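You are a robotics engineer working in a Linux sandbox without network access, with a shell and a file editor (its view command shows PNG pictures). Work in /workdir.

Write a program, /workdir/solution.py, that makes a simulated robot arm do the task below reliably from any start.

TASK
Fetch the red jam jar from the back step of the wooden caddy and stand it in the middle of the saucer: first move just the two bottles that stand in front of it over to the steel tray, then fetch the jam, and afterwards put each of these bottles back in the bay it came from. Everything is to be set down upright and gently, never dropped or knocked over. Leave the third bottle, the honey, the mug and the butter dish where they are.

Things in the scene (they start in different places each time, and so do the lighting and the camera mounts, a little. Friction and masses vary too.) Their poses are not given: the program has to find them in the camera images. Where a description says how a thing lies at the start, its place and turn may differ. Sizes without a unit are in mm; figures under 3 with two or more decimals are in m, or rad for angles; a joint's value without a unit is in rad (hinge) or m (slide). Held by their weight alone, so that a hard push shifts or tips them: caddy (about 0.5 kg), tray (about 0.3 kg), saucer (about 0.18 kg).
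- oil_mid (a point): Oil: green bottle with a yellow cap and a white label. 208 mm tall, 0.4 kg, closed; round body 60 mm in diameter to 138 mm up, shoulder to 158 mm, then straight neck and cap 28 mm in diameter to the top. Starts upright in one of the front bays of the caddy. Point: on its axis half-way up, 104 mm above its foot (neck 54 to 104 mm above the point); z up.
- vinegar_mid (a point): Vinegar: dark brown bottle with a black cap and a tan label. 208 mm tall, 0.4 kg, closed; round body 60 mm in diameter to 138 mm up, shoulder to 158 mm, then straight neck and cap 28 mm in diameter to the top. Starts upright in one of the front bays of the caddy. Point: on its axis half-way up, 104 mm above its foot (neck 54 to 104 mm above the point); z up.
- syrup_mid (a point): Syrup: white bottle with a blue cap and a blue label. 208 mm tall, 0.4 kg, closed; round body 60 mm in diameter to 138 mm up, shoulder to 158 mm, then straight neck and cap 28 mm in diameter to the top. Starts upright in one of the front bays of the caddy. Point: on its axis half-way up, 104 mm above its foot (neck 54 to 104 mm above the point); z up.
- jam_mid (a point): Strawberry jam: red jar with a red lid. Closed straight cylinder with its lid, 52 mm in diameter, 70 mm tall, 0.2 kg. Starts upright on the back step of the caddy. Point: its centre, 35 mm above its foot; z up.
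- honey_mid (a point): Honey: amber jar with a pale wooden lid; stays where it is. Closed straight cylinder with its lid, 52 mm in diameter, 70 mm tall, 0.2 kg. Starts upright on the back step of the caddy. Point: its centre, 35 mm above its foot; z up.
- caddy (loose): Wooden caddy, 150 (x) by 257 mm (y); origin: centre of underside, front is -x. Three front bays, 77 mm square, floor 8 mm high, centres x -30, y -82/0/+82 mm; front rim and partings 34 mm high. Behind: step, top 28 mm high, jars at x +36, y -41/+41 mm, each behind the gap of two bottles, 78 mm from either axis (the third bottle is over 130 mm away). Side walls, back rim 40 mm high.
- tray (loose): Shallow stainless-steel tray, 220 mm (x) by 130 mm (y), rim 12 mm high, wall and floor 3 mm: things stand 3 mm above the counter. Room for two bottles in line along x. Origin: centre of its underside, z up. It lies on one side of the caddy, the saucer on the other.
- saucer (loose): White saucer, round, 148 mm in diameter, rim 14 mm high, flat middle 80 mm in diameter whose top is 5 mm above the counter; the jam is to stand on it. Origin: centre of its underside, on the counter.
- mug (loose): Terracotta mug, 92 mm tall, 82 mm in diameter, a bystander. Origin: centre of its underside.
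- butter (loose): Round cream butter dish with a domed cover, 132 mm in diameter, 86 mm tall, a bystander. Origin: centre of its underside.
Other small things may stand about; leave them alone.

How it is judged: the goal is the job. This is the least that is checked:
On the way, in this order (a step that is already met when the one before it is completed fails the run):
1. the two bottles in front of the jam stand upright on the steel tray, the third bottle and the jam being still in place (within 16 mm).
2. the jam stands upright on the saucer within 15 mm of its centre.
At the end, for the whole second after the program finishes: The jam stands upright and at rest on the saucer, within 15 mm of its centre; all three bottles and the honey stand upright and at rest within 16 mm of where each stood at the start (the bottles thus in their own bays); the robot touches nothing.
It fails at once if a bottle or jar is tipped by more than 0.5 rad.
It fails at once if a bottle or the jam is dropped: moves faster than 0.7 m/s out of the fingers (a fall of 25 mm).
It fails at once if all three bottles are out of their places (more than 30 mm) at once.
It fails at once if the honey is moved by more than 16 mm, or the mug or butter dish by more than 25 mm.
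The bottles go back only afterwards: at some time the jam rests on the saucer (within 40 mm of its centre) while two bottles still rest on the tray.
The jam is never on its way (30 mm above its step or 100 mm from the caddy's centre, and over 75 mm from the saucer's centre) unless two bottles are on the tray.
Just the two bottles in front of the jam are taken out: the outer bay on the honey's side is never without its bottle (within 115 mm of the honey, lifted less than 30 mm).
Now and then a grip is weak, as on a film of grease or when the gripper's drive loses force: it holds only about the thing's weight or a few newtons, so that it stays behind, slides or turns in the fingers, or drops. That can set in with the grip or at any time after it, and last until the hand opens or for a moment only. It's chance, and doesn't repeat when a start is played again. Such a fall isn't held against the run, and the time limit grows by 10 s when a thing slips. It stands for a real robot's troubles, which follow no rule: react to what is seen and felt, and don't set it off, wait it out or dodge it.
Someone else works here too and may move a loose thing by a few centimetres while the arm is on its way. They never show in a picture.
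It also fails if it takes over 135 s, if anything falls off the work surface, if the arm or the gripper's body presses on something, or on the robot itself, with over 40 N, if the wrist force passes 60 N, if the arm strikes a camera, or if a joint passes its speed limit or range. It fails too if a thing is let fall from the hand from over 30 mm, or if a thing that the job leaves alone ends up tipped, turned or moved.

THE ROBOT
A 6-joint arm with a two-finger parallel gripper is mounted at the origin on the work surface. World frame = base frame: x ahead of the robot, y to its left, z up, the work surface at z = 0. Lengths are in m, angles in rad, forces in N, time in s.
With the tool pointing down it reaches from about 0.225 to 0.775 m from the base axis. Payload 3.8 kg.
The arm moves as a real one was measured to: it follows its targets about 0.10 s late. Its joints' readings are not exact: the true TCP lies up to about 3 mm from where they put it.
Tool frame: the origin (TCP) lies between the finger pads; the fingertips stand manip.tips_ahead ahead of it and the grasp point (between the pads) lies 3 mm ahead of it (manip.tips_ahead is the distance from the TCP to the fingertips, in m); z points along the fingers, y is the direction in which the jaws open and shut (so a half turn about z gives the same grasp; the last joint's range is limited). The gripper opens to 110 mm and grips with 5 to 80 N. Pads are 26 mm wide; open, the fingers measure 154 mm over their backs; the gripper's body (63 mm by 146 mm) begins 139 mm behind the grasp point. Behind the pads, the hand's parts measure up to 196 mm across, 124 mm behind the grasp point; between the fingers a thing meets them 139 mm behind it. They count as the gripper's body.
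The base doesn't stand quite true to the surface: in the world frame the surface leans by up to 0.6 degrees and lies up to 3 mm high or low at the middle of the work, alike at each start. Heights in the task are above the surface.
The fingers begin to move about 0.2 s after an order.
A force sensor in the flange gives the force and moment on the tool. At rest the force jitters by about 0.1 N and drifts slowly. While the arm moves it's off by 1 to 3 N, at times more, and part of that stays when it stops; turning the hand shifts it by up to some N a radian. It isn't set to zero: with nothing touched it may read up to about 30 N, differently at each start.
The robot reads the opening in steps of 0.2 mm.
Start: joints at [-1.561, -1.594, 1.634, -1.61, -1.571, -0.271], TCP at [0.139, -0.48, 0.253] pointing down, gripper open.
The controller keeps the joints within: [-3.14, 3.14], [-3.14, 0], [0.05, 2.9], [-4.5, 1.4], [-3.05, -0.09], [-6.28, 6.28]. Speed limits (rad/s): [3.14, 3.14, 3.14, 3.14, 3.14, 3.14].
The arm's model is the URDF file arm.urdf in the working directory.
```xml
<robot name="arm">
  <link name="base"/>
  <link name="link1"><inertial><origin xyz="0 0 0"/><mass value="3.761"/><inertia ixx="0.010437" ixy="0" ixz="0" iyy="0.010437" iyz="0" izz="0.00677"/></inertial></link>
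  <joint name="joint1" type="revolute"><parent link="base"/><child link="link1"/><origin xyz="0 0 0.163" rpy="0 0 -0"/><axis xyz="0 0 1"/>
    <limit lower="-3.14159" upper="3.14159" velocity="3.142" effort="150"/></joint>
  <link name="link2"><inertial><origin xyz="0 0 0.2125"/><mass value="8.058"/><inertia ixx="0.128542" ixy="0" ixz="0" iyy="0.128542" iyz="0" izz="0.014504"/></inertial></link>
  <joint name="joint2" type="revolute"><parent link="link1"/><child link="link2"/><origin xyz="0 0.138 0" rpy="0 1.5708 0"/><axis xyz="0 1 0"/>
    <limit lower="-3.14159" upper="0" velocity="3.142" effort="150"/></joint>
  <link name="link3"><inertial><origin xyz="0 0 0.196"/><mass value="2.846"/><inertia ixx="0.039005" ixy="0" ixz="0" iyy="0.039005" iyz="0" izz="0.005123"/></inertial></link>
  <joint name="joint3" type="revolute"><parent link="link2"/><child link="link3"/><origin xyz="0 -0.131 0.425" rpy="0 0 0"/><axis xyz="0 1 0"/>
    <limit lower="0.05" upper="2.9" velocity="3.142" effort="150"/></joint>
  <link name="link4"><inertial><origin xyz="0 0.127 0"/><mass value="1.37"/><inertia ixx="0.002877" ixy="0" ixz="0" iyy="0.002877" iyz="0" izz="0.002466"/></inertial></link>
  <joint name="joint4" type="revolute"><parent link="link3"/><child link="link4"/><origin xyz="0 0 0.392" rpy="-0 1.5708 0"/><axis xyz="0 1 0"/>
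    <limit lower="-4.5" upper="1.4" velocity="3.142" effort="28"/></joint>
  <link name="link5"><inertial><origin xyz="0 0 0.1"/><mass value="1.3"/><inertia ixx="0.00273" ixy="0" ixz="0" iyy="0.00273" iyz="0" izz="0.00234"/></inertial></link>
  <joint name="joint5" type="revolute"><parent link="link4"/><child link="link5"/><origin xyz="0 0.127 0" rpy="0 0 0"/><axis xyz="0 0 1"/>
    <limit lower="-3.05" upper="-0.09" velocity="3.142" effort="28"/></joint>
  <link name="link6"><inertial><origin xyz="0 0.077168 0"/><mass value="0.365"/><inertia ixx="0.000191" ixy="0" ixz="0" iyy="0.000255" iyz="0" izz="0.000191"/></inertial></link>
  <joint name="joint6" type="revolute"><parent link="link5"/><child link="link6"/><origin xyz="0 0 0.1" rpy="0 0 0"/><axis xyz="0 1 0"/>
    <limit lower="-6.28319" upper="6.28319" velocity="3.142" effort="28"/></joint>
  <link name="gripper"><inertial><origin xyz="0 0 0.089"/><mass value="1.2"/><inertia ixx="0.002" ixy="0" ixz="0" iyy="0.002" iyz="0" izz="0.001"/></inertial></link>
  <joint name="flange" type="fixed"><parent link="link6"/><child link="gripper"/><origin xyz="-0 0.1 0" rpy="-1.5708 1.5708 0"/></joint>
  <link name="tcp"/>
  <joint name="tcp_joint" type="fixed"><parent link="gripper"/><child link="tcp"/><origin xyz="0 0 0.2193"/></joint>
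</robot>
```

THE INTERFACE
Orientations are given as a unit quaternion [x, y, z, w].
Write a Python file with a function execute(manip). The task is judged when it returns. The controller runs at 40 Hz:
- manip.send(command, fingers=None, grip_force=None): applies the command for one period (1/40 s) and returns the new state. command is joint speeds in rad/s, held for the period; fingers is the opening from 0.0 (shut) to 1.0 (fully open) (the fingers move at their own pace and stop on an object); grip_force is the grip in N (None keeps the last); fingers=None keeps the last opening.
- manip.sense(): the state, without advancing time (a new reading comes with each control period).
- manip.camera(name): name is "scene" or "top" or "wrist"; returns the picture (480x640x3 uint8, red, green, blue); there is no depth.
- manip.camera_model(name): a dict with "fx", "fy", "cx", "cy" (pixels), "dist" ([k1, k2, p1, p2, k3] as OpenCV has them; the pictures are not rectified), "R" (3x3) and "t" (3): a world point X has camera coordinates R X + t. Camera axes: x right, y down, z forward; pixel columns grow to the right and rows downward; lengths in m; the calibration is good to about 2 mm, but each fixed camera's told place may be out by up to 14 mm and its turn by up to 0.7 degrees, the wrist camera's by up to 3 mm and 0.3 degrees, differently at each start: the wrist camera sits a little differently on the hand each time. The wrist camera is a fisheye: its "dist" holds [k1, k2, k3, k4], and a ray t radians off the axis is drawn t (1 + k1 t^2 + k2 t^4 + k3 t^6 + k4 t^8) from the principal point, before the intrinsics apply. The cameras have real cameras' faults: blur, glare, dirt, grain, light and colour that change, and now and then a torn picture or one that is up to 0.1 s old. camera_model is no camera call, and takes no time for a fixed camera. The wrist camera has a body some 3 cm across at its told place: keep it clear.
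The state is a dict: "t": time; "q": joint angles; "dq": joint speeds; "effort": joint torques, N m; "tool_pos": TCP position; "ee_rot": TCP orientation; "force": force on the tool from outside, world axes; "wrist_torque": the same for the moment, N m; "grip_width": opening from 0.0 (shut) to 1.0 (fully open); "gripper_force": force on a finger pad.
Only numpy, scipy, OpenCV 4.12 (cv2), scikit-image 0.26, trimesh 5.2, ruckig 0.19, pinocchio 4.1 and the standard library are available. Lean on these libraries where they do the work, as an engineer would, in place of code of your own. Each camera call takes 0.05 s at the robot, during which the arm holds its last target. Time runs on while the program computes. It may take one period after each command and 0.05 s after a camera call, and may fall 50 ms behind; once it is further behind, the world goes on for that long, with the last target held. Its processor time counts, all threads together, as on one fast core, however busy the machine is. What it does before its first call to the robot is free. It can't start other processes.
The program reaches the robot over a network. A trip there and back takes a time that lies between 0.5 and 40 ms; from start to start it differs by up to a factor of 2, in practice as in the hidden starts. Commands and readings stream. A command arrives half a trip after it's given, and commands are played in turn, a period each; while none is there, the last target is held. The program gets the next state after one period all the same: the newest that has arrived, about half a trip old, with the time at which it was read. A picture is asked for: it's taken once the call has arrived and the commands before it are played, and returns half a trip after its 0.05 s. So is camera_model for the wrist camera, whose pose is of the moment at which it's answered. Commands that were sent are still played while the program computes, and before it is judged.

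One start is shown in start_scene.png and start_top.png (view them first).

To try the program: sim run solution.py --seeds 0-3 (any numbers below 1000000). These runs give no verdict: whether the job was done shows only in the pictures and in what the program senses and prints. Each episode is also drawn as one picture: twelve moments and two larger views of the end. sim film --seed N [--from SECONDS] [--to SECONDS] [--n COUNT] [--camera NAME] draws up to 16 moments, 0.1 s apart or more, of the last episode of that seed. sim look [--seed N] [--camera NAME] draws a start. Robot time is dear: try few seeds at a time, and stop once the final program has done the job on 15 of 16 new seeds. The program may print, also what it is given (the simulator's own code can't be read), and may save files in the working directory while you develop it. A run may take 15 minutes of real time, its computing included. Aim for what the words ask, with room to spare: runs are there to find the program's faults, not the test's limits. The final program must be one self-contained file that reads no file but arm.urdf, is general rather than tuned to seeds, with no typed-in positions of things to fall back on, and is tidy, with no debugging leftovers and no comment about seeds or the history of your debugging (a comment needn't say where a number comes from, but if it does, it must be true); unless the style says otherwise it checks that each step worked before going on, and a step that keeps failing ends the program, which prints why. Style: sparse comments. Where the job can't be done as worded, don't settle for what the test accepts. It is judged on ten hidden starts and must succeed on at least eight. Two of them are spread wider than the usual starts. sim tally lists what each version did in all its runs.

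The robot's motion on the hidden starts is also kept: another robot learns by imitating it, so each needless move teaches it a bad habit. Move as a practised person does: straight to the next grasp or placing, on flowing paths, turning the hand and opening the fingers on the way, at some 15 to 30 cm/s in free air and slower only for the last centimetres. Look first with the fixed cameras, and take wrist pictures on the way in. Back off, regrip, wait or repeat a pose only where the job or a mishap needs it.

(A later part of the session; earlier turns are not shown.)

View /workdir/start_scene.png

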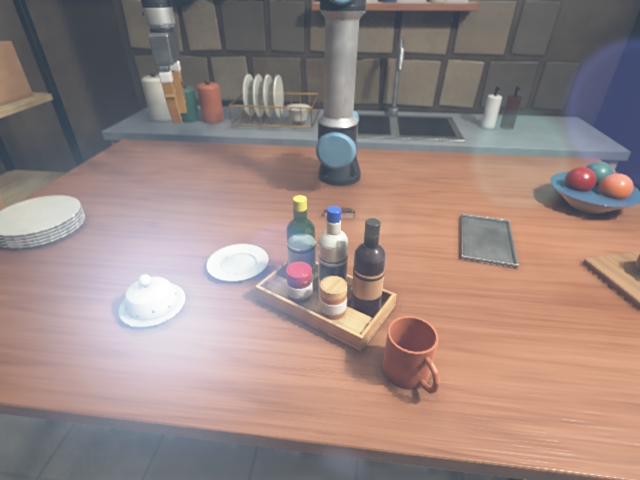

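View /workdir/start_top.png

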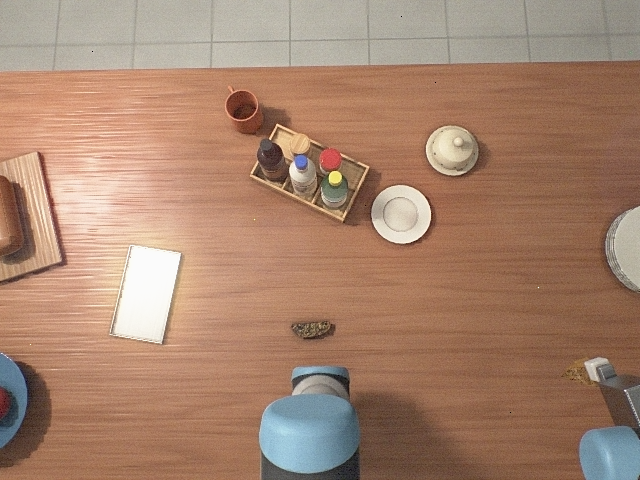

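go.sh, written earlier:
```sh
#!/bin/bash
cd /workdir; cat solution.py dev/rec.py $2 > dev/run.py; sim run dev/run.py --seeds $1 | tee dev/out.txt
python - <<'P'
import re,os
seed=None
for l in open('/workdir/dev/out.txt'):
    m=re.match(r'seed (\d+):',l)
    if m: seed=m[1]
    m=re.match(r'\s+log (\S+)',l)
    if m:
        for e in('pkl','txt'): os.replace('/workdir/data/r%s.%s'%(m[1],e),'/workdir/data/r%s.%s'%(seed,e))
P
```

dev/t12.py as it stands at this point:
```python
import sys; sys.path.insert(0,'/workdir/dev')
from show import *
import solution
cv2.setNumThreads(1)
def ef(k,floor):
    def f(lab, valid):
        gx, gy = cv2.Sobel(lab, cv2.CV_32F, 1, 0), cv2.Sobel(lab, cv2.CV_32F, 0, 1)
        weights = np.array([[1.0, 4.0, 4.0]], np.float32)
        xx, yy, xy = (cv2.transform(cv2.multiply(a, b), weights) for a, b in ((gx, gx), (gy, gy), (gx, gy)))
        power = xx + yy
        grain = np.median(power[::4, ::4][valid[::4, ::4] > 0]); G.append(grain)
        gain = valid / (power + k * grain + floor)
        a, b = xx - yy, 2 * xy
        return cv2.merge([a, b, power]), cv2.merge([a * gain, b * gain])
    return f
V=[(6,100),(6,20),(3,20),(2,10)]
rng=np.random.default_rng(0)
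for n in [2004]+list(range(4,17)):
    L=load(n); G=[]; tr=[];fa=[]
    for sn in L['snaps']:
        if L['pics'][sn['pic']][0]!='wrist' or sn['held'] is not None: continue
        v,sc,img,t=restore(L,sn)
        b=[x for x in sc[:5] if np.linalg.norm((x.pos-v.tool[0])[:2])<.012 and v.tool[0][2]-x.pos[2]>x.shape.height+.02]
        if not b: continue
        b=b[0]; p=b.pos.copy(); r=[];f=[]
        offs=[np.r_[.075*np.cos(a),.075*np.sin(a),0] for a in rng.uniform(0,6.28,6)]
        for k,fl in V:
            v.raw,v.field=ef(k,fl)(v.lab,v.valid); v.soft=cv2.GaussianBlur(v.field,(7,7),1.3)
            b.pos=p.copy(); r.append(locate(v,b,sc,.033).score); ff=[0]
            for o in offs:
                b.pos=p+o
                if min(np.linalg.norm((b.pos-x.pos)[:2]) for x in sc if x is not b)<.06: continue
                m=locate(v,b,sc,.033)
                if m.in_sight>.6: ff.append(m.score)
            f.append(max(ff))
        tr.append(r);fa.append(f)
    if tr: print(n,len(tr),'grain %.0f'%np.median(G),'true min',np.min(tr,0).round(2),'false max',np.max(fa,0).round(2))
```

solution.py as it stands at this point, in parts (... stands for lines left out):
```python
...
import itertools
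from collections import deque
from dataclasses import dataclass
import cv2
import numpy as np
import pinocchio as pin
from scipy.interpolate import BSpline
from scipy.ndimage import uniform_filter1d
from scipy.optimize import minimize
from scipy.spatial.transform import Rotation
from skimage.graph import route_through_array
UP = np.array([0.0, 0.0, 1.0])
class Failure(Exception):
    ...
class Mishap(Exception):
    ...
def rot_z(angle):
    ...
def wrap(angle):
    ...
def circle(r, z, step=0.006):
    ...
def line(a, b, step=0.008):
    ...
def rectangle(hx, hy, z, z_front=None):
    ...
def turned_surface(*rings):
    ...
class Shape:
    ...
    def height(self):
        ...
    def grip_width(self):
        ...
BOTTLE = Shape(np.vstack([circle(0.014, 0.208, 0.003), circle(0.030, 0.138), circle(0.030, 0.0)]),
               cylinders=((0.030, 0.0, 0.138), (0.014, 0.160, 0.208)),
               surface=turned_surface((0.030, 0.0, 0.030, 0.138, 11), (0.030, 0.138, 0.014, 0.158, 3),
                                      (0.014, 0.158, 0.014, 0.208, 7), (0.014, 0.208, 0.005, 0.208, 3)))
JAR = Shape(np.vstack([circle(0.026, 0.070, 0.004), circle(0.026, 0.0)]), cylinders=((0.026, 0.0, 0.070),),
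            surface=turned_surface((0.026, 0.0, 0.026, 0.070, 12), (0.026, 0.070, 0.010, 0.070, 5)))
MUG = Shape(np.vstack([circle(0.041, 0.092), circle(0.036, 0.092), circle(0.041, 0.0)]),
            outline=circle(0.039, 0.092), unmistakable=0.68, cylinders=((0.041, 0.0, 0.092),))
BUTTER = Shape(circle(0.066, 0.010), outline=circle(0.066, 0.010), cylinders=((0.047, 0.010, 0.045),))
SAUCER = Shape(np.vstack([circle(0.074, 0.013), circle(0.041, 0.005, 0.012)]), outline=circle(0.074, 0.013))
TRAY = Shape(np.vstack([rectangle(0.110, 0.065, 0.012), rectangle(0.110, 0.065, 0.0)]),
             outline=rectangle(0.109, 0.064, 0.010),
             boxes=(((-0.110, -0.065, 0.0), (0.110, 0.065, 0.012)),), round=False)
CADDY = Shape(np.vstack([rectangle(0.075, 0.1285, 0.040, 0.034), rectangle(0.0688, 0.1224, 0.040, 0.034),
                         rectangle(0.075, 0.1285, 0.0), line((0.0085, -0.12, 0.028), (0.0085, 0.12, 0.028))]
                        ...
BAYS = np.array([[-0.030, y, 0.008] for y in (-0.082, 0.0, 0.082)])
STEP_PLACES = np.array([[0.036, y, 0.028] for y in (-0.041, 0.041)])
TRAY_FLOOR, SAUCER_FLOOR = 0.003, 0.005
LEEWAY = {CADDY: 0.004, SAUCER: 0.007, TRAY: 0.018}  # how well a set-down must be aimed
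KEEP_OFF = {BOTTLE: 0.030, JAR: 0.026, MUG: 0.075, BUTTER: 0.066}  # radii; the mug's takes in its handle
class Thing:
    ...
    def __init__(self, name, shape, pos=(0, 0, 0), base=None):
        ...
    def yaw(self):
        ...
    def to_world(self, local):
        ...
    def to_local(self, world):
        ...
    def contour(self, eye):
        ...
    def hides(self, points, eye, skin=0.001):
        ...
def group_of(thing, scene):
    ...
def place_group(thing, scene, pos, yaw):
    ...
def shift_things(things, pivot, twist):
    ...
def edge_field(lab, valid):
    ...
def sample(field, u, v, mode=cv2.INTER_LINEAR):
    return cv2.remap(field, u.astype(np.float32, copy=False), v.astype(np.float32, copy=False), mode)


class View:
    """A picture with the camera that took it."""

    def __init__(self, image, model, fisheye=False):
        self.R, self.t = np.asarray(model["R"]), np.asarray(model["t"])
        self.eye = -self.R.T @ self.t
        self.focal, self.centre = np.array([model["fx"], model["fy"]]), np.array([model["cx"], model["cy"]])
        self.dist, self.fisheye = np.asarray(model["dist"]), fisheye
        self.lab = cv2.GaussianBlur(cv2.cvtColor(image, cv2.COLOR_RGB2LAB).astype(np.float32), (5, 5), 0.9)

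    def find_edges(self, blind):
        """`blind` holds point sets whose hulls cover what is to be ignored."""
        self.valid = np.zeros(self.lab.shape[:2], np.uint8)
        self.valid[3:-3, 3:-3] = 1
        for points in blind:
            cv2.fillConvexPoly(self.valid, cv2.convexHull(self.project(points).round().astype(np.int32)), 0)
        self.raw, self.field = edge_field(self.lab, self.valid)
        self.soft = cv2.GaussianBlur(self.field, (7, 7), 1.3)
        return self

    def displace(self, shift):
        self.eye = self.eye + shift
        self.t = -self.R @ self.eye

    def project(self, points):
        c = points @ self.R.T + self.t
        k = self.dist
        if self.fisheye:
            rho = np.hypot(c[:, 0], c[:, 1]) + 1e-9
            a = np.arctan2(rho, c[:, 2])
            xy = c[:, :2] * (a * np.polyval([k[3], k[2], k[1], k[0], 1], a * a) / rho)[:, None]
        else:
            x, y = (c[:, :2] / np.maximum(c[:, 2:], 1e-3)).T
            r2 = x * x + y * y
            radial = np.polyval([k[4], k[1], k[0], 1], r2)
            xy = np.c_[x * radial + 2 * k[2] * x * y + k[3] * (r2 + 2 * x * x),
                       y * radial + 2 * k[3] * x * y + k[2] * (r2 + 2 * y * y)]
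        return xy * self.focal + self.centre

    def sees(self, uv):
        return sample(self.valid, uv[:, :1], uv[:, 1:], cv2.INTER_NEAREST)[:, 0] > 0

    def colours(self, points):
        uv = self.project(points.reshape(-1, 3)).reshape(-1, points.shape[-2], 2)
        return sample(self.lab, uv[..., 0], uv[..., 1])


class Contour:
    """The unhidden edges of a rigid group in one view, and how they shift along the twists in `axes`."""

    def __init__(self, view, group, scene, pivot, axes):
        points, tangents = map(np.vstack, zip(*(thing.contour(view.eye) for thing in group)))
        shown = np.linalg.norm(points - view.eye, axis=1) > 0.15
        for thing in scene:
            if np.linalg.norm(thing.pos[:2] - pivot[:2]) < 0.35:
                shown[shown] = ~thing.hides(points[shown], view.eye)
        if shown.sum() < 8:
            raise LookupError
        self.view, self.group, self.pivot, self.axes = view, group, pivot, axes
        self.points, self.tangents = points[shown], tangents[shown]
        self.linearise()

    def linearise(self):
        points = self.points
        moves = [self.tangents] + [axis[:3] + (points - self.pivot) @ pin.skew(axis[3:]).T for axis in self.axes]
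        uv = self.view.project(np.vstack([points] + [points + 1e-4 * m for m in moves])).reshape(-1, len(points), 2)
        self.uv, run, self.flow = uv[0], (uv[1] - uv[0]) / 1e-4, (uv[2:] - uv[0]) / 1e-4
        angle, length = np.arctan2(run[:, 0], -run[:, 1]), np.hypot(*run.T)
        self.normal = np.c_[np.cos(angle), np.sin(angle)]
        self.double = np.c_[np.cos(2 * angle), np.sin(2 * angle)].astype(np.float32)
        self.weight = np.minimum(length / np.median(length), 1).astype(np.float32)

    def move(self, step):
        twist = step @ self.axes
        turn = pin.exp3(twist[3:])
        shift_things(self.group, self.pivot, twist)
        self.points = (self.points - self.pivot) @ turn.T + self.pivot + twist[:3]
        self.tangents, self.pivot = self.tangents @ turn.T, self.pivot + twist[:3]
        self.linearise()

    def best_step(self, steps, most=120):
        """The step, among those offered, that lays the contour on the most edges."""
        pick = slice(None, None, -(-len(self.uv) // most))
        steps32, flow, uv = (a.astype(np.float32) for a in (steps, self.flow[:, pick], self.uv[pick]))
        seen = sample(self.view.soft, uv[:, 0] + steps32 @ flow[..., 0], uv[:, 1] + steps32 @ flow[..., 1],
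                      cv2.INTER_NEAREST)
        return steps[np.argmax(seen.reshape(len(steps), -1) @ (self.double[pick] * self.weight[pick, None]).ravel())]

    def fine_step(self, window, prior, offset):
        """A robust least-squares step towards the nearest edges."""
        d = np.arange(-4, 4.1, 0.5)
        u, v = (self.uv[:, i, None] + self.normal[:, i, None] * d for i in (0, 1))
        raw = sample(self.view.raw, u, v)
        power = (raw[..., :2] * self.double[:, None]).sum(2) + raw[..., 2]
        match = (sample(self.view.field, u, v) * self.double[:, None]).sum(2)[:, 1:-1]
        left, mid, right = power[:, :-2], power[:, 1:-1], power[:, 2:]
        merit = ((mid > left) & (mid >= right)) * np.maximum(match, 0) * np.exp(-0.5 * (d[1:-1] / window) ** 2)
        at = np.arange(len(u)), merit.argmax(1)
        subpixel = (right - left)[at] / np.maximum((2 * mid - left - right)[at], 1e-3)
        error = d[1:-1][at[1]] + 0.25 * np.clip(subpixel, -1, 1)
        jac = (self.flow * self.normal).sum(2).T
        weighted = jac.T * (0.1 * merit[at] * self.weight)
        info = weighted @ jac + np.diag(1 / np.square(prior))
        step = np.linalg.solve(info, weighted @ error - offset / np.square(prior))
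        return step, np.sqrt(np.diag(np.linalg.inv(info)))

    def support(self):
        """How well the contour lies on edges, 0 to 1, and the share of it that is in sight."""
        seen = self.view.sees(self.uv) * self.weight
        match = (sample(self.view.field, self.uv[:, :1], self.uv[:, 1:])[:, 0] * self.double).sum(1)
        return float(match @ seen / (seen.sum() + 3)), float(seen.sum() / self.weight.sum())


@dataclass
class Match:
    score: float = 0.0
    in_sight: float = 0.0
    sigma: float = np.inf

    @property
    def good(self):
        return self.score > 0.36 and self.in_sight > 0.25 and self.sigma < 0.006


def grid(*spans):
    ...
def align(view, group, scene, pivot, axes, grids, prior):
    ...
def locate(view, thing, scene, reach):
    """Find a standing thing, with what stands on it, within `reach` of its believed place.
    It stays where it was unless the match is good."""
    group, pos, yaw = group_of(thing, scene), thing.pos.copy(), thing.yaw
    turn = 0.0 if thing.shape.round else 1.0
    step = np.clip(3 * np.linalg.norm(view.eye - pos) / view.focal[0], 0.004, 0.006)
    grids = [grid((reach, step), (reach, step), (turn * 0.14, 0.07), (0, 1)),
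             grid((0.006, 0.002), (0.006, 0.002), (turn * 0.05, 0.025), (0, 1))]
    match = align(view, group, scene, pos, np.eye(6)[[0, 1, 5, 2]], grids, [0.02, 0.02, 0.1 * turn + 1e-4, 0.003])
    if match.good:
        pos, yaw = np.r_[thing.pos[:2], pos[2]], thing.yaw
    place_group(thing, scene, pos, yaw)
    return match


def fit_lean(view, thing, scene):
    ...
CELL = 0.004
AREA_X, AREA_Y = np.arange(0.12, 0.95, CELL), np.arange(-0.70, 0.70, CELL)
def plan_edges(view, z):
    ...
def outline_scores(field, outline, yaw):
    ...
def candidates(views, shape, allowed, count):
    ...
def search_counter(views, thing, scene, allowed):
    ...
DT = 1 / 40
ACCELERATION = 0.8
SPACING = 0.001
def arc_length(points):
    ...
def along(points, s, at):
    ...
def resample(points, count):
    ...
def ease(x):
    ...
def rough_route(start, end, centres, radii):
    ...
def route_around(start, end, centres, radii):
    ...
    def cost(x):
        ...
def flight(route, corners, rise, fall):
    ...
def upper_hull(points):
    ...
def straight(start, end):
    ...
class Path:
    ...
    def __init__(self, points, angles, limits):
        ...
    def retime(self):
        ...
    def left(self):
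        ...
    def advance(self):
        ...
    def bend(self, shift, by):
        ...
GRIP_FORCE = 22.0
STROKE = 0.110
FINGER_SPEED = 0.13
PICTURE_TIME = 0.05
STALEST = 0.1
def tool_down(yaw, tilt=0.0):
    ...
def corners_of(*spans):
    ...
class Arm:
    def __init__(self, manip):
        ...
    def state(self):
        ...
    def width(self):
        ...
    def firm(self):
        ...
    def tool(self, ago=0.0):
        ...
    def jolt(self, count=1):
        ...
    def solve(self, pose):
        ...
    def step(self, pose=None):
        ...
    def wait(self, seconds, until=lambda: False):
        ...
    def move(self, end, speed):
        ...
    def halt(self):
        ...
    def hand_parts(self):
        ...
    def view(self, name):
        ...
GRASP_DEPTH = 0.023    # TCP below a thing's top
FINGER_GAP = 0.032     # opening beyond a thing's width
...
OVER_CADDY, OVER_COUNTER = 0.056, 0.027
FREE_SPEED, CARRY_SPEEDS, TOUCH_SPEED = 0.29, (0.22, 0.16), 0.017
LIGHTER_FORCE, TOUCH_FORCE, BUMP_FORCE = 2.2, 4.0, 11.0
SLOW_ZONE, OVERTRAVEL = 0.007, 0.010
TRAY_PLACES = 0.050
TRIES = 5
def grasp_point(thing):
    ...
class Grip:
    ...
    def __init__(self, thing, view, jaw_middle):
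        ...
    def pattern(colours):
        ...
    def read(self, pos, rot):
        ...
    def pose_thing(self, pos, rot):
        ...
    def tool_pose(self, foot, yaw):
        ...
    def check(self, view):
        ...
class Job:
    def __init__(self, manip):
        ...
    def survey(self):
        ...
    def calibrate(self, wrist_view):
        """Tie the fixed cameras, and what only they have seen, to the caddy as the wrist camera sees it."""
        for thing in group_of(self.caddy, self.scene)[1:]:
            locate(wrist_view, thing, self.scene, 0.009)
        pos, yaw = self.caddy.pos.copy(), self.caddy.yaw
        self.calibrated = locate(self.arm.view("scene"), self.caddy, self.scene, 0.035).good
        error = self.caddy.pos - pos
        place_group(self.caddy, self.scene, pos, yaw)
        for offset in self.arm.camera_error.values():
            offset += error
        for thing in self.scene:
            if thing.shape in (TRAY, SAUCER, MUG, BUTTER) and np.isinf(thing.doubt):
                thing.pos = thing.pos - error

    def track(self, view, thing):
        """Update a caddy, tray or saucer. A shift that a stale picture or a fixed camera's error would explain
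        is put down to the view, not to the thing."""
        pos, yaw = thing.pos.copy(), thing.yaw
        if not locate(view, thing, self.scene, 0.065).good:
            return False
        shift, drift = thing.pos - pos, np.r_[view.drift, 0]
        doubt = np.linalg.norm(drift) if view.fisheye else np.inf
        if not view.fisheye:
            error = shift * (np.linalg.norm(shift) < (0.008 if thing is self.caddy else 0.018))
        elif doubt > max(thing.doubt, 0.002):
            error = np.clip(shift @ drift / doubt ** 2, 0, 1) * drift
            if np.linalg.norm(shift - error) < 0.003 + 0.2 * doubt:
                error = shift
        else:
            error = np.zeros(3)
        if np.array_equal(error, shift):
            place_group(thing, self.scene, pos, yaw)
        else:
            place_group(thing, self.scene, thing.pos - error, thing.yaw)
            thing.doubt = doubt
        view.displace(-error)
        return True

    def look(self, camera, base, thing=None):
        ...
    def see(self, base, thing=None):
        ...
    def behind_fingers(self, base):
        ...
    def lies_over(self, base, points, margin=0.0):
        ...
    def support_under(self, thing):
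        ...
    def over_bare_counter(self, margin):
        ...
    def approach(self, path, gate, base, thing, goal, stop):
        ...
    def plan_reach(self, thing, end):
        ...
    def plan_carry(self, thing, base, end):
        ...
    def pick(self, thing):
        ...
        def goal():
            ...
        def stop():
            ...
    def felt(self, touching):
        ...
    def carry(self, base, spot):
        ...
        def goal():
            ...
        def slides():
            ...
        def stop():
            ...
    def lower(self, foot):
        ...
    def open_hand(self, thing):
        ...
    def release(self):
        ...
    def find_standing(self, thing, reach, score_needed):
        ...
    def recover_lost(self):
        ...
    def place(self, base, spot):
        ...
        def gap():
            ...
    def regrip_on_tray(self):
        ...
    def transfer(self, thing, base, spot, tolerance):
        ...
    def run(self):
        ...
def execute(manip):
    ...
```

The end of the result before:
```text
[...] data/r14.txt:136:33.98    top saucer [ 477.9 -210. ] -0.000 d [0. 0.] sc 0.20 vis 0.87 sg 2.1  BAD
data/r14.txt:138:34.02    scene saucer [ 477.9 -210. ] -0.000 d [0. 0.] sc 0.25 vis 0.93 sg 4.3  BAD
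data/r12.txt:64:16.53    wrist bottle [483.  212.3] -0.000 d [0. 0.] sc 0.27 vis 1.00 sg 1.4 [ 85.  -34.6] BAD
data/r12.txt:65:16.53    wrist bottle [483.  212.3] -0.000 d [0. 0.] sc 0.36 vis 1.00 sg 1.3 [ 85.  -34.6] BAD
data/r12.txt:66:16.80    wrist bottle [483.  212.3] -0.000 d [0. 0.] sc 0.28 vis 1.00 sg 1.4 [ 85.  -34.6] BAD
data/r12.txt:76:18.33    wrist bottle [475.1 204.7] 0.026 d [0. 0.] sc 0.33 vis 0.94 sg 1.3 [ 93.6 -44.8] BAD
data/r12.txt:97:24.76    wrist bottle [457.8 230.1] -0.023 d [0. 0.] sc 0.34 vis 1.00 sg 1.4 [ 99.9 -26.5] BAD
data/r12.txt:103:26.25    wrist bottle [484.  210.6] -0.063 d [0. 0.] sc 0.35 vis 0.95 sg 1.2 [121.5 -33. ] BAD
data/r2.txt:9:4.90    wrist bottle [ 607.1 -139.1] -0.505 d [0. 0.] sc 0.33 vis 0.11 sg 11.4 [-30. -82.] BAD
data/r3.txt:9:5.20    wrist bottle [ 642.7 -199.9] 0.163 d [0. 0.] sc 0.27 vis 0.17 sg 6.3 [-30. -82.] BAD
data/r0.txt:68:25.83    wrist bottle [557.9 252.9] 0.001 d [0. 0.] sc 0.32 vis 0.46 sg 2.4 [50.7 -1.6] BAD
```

```bash
cd /workdir && python - <<'E'
s=open('dev/t12.py').read()
s=s.replace("def ef(k,floor):","def ef(k,floor,w):").replace("        gain = valid","""        if w:
            lp=np.log(power[::4,::4]+1); m=valid[::4,::4].astype(np.float32)
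            grain=cv2.resize(np.exp((cv2.GaussianBlur(lp*m,None,w)+.02*np.log(grain))/(cv2.GaussianBlur(m,None,w)+.02)).astype(np.float32),power.shape[::-1])
        gain = valid""")
s=s.replace("V=[(6,100),(6,20),(3,20),(2,10)]","V=[(6,100,0),(4,30,3),(4,30,6),(2,30,3),(2,30,6)]").replace("for k,fl in V","for k,fl,w in V").replace("ef(k,fl)","ef(k,fl,w)")
open('dev/t13.py','w').write(s)
E
OMP_NUM_THREADS=1 python dev/t13.py
```

```text
2004 6 grain 98 true min [0.23 0.21 0.22 0.27 0.27] false max [0.32 0.23 0.25 0.29 0.32]
4 5 grain 169 true min [0.58 0.45 0.47 0.51 0.53] false max [0.44 0.27 0.3  0.32 0.33]
5 5 grain 54 true min [0.55 0.4  0.4  0.47 0.47] false max [0.2  0.18 0.19 0.18 0.19]
6 5 grain 490 true min [0.42 0.33 0.35 0.39 0.41] false max [0.25 0.19 0.21 0.23 0.25]
7 4 grain 113 true min [0.59 0.51 0.53 0.57 0.6 ] false max [0.28 0.22 0.24 0.26 0.27]
8 6 grain 94 true min [0.64 0.5  0.51 0.59 0.6 ] false max [0.28 0.23 0.27 0.23 0.24]
9 6 grain 133 true min [0.71 0.56 0.57 0.63 0.65] false max [0.37 0.23 0.25 0.28 0.3 ]
10 6 grain 164 true min [0.57 0.46 0.48 0.52 0.54] false max [0.33 0.19 0.21 0.26 0.27]
11 6 grain 316 true min [0.53 0.43 0.46 0.5  0.53] false max [0.29 0.25 0.27 0.28 0.3 ]
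12 6 grain 64 true min [0.36 0.26 0.29 0.31 0.32] false max [0.34 0.22 0.23 0.25 0.27]
13 17 grain 199 true min [0.15 0.15 0.15 0.14 0.15] false max [0.32 0.3  0.31 0.33 0.33]
14 10 grain 275 true min [0.32 0.25 0.27 0.31 0.32] false max [0.38 0.3  0.32 0.36 0.36]
15 6 grain 183 true min [0.43 0.27 0.27 0.33 0.33] false max [0.42 0.26 0.28 0.31 0.35]
16 6 grain 160 true min [0.55 0.41 0.43 0.47 0.48] false max [0.41 0.3  0.31 0.35 0.36]
```

```bash
cd /workdir && python - <<'E'
s=open('solution.py').read()
def rep(a,b):
    global s
    assert s.count(a)==1,a
    s=s.replace(a,b)
rep("""    sigma: float = np.inf

    @property
    def good(self):
        return self.score > 0.36 and self.in_sight > 0.25 and self.sigma < 0.006
""","""    sigma: float = np.inf
    as_expected: bool = False  # a wide search led back to the believed place, so faint edges will do

    @property
    def good(self):
        faint_will_do = self.as_expected and self.in_sight > 0.6
        return self.score > (0.19 if faint_will_do else 0.36) and self.in_sight > 0.25 and self.sigma < 0.006
""")
rep("""[0.02, 0.02, 0.1 * turn + 1e-4, 0.003])
    if match.good:""","""[0.02, 0.02, 0.1 * turn + 1e-4, 0.003])
    match.as_expected = reach > 0.03 and np.linalg.norm((thing.pos - pos)[:2]) < 0.005
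    if match.good:""")
rep("""        for thing in group_of(self.caddy, self.scene)[1:]:
            locate(wrist_view, thing, self.scene, 0.009)
""","""        for thing in group_of(self.caddy, self.scene)[1:]:
            pos = thing.pos.copy()
            if locate(wrist_view, thing, self.scene, 0.009).in_sight < 0.6:
                thing.pos = pos
""")
rep("(0.008 if thing is self.caddy else 0.018)","(0.008 if thing is self.caddy and self.calibrated else 0.018)")
open('solution.py','w').write(s)
E
OMP_NUM_THREADS=1 python dev/t10.py; dev/go.sh 2004; grep -n "BAD\|transfer\|sc 0.[12]" data/r2004.txt
```

```text
data/c0.5212.pkl 10 -1 [-0.29  0.22  0.  ] [-0.05 -0.33  0.  ]
data/c0.5655.pkl 10 3.8 [-0.28 -0.21  0.  ] [-0.38  0.41  0.  ]
data/c0.5697.pkl 10 -1 [-0.08  0.32  0.  ] [-0.14 -0.29  0.  ]
data/c0.5704.pkl 10 -1 [ 0.02 -0.45  0.  ] [-0.3   0.25  0.  ]
data/c0.5906.pkl 10 -1 [-0.24  0.06  0.  ] [-0.03 -0.28  0.  ]
data/c0.5986.pkl 10 -1 [-0.    0.43  0.  ] [-0.3  -0.05  0.  ]
data/s01.pkl 10 11.3 [-0.13  0.29  0.  ] [-0.11 -0.47  0.  ]
[1.07519749 1.04739445] [1.38940832 1.24745686]
seed 2004: ran (47.86 s, 1.26 s of it while the program computed)
  peaks (forces smoothed over 0.04 s; joint_speed as a share of its limit): {'wrist_N': 10.74, 'joint_speed': 0.43}; upsets: ['tray was moved 35 mm at 7.4 s']
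  printed:
    Done: the jam is on the saucer and the bottles are back in their bays.
    log 0.550724
seed 2004 drawn, picture: /workdir/pics/film_118_2004.png
1 run
15:4.87    wrist bottle [ 456.7 -177.7] -0.253 d [0. 0.] sc 0.07 vis 0.15 sg 9.8 [-30. -82.] BAD
19:4.97    scene caddy [ 506.3 -105.9] -0.253 d [0. 0.] sc 0.36 vis 1.00 sg 3.1  BAD
34:9.99 transfer bottle tray ERR [0.  3.9]
39:12.94    wrist bottle [ 456.1 -177. ] -0.253 d [-0.6  0.8] sc 0.25 vis 1.00 sg 1.6 [-30.8 -81.4] 
48:14.15    scene caddy [ 507.7 -106.5] -0.253 d [0. 0.] sc 0.32 vis 1.00 sg 3.3  BAD
62:19.54 transfer bottle tray ERR [-5.1  8.5]
75:23.81    scene caddy [ 507.7 -104.9] -0.252 d [0. 0.] sc 0.29 vis 0.95 sg 3.6  BAD
78:25.27    wrist saucer [ 419.5 -363.8] -0.000 d [0. 0.] sc 0.64 vis 0.18 sg 2.3  BAD
92:26.91 transfer jam saucer ERR [ 0.4 -1.5]
118:36.98 transfer bottle caddy ERR [ 0.4 -3.7]
143:45.77 transfer bottle caddy ERR [2.6 0. ]
```

```bash
cd /workdir && sim run solution.py --seeds 4000-4007 | grep -v "drawn\|printed:"
```

```text
seed 4000: ran (46.07 s, 1.07 s of it while the program computed)
  peaks (forces smoothed over 0.04 s; joint_speed as a share of its limit): {'wrist_N': 8.83, 'joint_speed': 0.25}; upsets: ['tray was moved 28 mm at 9.2 s']
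    Done: the jam is on the saucer and the bottles are back in their bays.
seed 4001: ran (38.36 s, 0.91 s of it while the program computed)
  peaks (forces smoothed over 0.04 s; joint_speed as a share of its limit): {'wrist_N': 10.08, 'joint_speed': 0.4}
    Done: the jam is on the saucer and the bottles are back in their bays.
seed 4002: ran (41.24 s, 0.72 s of it while the program computed)
  peaks (forces smoothed over 0.04 s; joint_speed as a share of its limit): {'wrist_N': 15.81, 'joint_speed': 0.28}; upsets: ['tray was moved 17 mm at 6.2 s']
    Done: the jam is on the saucer and the bottles are back in their bays.
seed 4003: ran (41.46 s, 0.93 s of it while the program computed)
  peaks (forces smoothed over 0.04 s; joint_speed as a share of its limit): {'wrist_N': 14.42, 'joint_speed': 0.4}
    Done: the jam is on the saucer and the bottles are back in their bays.
seed 4004: ran (38.08 s, 1.27 s of it while the program computed)
  peaks (forces smoothed over 0.04 s; joint_speed as a share of its limit): {'wrist_N': 9.94, 'joint_speed': 0.23}; upsets: ['tray was moved 32 mm at 6.8 s']
    Done: the jam is on the saucer and the bottles are back in their bays.
seed 4005: ran (40.18 s, 0.68 s of it while the program computed)
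  peaks (forces smoothed over 0.04 s; joint_speed as a share of its limit): {'wrist_N': 11.1, 'joint_speed': 0.27}
    Done: the jam is on the saucer and the bottles are back in their bays.
seed 4006: ran (45.34 s, 0.66 s of it while the program computed)
  peaks (forces smoothed over 0.04 s; joint_speed as a share of its limit): {'wrist_N': 7.93, 'joint_speed': 0.29}
    Done: the jam is on the saucer and the bottles are back in their bays.
seed 4007: ran (43.98 s, 0.6 s of it while the program computed)
  peaks (forces smoothed over 0.04 s; joint_speed as a share of its limit): {'wrist_N': 10.72, 'joint_speed': 0.41}; upsets: ['tray was moved 26 mm at 7.1 s']
    Done: the jam is on the saucer and the bottles are back in their bays.
8 run
```

```bash
cd /workdir && sim run solution.py --seeds 4008-4015 | grep -v "drawn\|printed:"
python - <<'E'
import glob,cv2,numpy as np
for part in (0,1):
    ims=[]
    for s in range(4000+8*part,4008+8*part):
        im=cv2.imread(glob.glob(f'pics/film_*_{s}.png')[0])
        z=lambda c:cv2.resize(c,(440,280),interpolation=cv2.INTER_CUBIC)
        t=np.vstack([z(im[50:190,50:270]),z(im[500:640,950:1170]),cv2.resize(im[675:1125,600:1200],(440,330),interpolation=cv2.INTER_AREA)])
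        cv2.putText(t,str(s),(5,20),0,.7,(255,255,255),2); ims.append(t)
    cv2.imwrite(f'dev/end{part}.png',np.vstack([np.hstack(ims[:4]),np.hstack(ims[4:])]))
E
```

View /workdir/dev/end0.png

View /workdir/dev/end1.png

```text
seed 4008: ran (46.14 s, 1.06 s of it while the program computed)
  peaks (forces smoothed over 0.04 s; joint_speed as a share of its limit): {'wrist_N': 14.04, 'joint_speed': 0.23}; upsets: ['tray was moved 23 mm at 8.8 s']
    Done: the jam is on the saucer and the bottles are back in their bays.
seed 4009: ran (42.16 s, 0.63 s of it while the program computed)
  peaks (forces smoothed over 0.04 s; joint_speed as a share of its limit): {'wrist_N': 9.95, 'joint_speed': 0.31}
    Done: the jam is on the saucer and the bottles are back in their bays.
seed 4010: ran (38.88 s, 0.61 s of it while the program computed)
  peaks (forces smoothed over 0.04 s; joint_speed as a share of its limit): {'wrist_N': 11.01, 'joint_speed': 0.22}; upsets: ['tray was moved 19 mm at 6.8 s']
    Done: the jam is on the saucer and the bottles are back in their bays.
seed 4011: ran (39.59 s, 1.16 s of it while the program computed)
  peaks (forces smoothed over 0.04 s; joint_speed as a share of its limit): {'wrist_N': 10.92, 'joint_speed': 0.43}; upsets: ['tray was moved 21 mm at 6.9 s']
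    Done: the jam is on the saucer and the bottles are back in their bays.
seed 4012: ran (43.15 s, 1.43 s of it while the program computed)
  peaks (forces smoothed over 0.04 s; joint_speed as a share of its limit): {'wrist_N': 10.36, 'joint_speed': 0.37}
    Done: the jam is on the saucer and the bottles are back in their bays.
seed 4013: ran (39.73 s, 0.67 s of it while the program computed)
  peaks (forces smoothed over 0.04 s; joint_speed as a share of its limit): {'wrist_N': 13.22, 'joint_speed': 0.42}
    Done: the jam is on the saucer and the bottles are back in their bays.
seed 4014: ran (37.5 s, 0.64 s of it while the program computed)
  peaks (forces smoothed over 0.04 s; joint_speed as a share of its limit): {'wrist_N': 8.65, 'joint_speed': 0.34}; upsets: ['tray was moved 34 mm at 6.8 s']
    Done: the jam is on the saucer and the bottles are back in their bays.
seed 4015: ran (39.63 s, 1.02 s of it while the program computed)
  peaks (forces smoothed over 0.04 s; joint_speed as a share of its limit): {'wrist_N': 7.93, 'joint_speed': 0.42}
    Done: the jam is on the saucer and the bottles are back in their bays.
8 run
```

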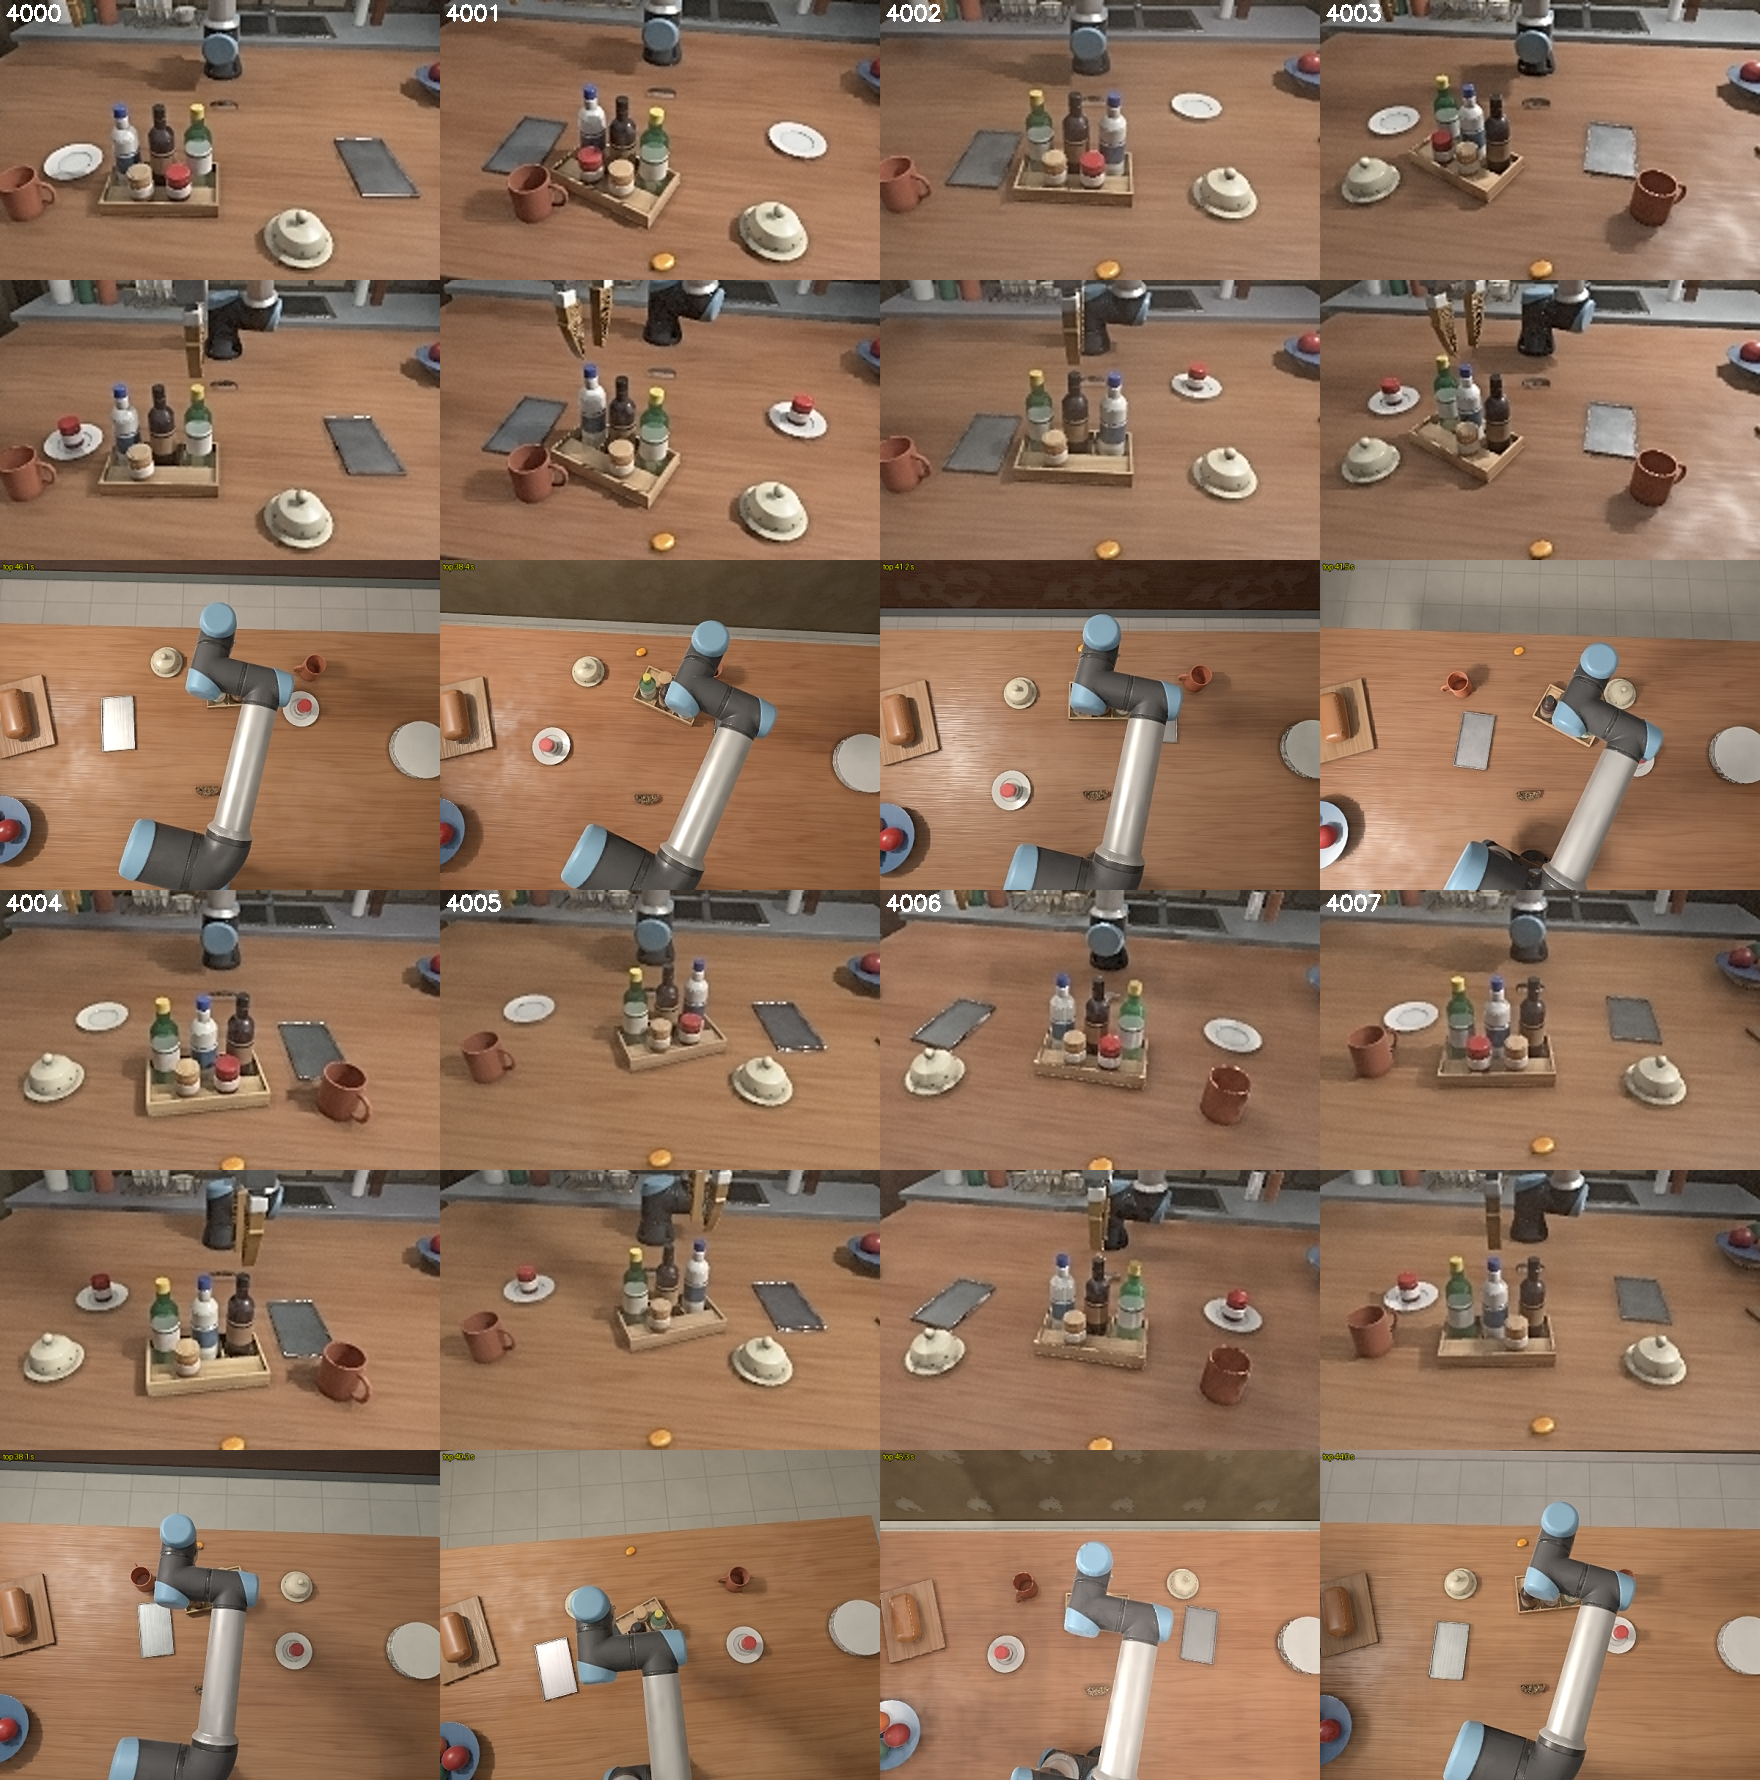

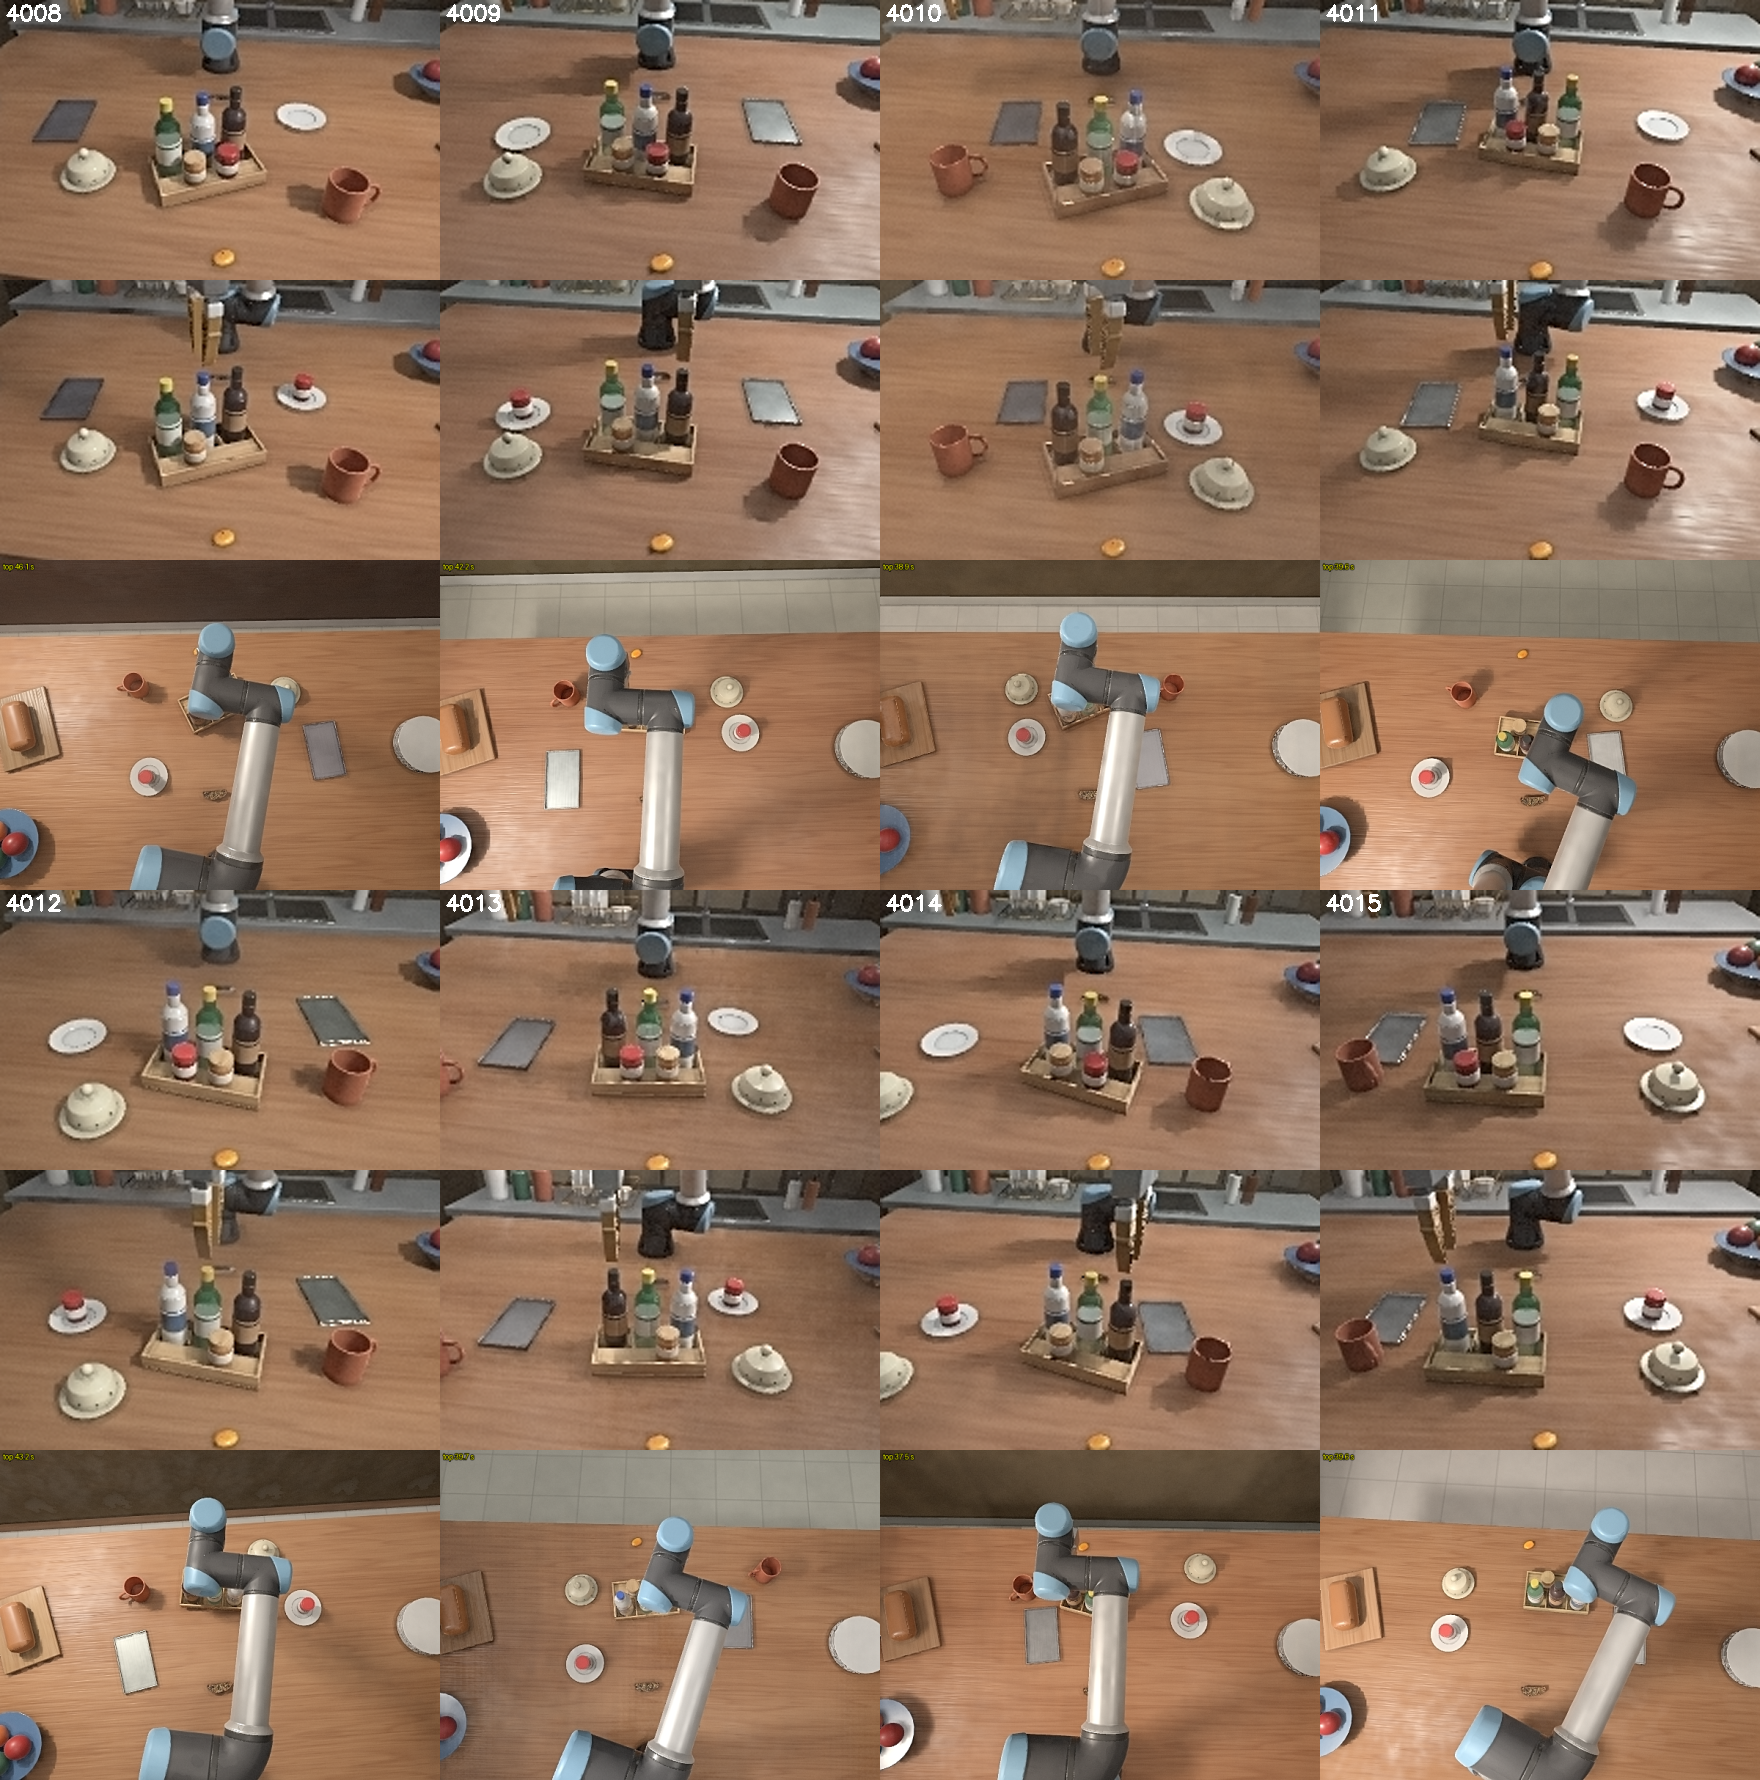

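```bash
cd /workdir && sim tally | tail -12; grep -n "^import\|^from\|open(\|print(\|seed" solution.py; awk 'length>125' solution.py | wc -l; wc -l solution.py
```

```text
version 8, dev/run.py: 8 runs, on seeds 8-15; peak wrist force 13 N, highest fall 0 mm, largest shift of a thing to be left alone 6 mm
version 9, dev/run.py: 2 runs, on seeds 12-13; peak wrist force 13 N, highest fall 39 mm, largest shift of a thing to be left alone 510 mm
version 10, dev/run.py: 2 runs, on seeds 13-14; peak wrist force 9 N, highest fall 39 mm, largest shift of a thing to be left alone 648 mm
version 11, dev/run.py: 1 runs, on seeds 14; peak wrist force 12 N, highest fall 17 mm, largest shift of a thing to be left alone 468 mm
version 12, dev/run.py: 2 runs, on seeds 14,16; peak wrist force 28 N, highest fall 14 mm, largest shift of a thing to be left alone 468 mm
version 13, dev/run.py: 1 runs, on seeds 16; peak wrist force 14 N, highest fall 15 mm, largest shift of a thing to be left alone 4 mm
version 14, solution.py: 16 runs, on seeds 1000-1015; peak wrist force 12 N, highest fall 0 mm, largest shift of a thing to be left alone 6 mm
version 15, dev/cap.py: 40 runs, on seeds 3000-3039; peak wrist force 0 N, highest fall 0 mm, largest shift of a thing to be left alone 0 mm
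version 16, solution.py: 9 runs, on seeds 1008,2000-2007; peak wrist force 15 N, highest fall 0 mm, largest shift of a thing to be left alone 544 mm
version 17, dev/run.py: 1 runs, on seeds 2004; peak wrist force 8 N, highest fall 0 mm, largest shift of a thing to be left alone 548 mm
version 18, dev/run.py: 1 runs, on seeds 2004; peak wrist force 11 N, highest fall 0 mm, largest shift of a thing to be left alone 5 mm
version 19, solution.py as it stands: 16 runs, on seeds 4000-4015; peak wrist force 16 N, highest fall 0 mm, largest shift of a thing to be left alone 7 mm
2:import itertools
3:from collections import deque
4:from dataclasses import dataclass
6:import cv2
7:import numpy as np
8:import pinocchio as pin
9:from scipy.interpolate import BSpline
10:from scipy.ndimage import uniform_filter1d
11:from scipy.optimize import minimize
12:from scipy.spatial.transform import Rotation
13:from skimage.graph import route_through_array
1148:                print(f"Moving the {thing.name} to the {base.name}: {mishap}.")
1167:        print("Done: the jam is on the saucer and the bottles are back in their bays.")
1169:        print(f"Stopped: {reason}.")
0
1169 solution.py
```

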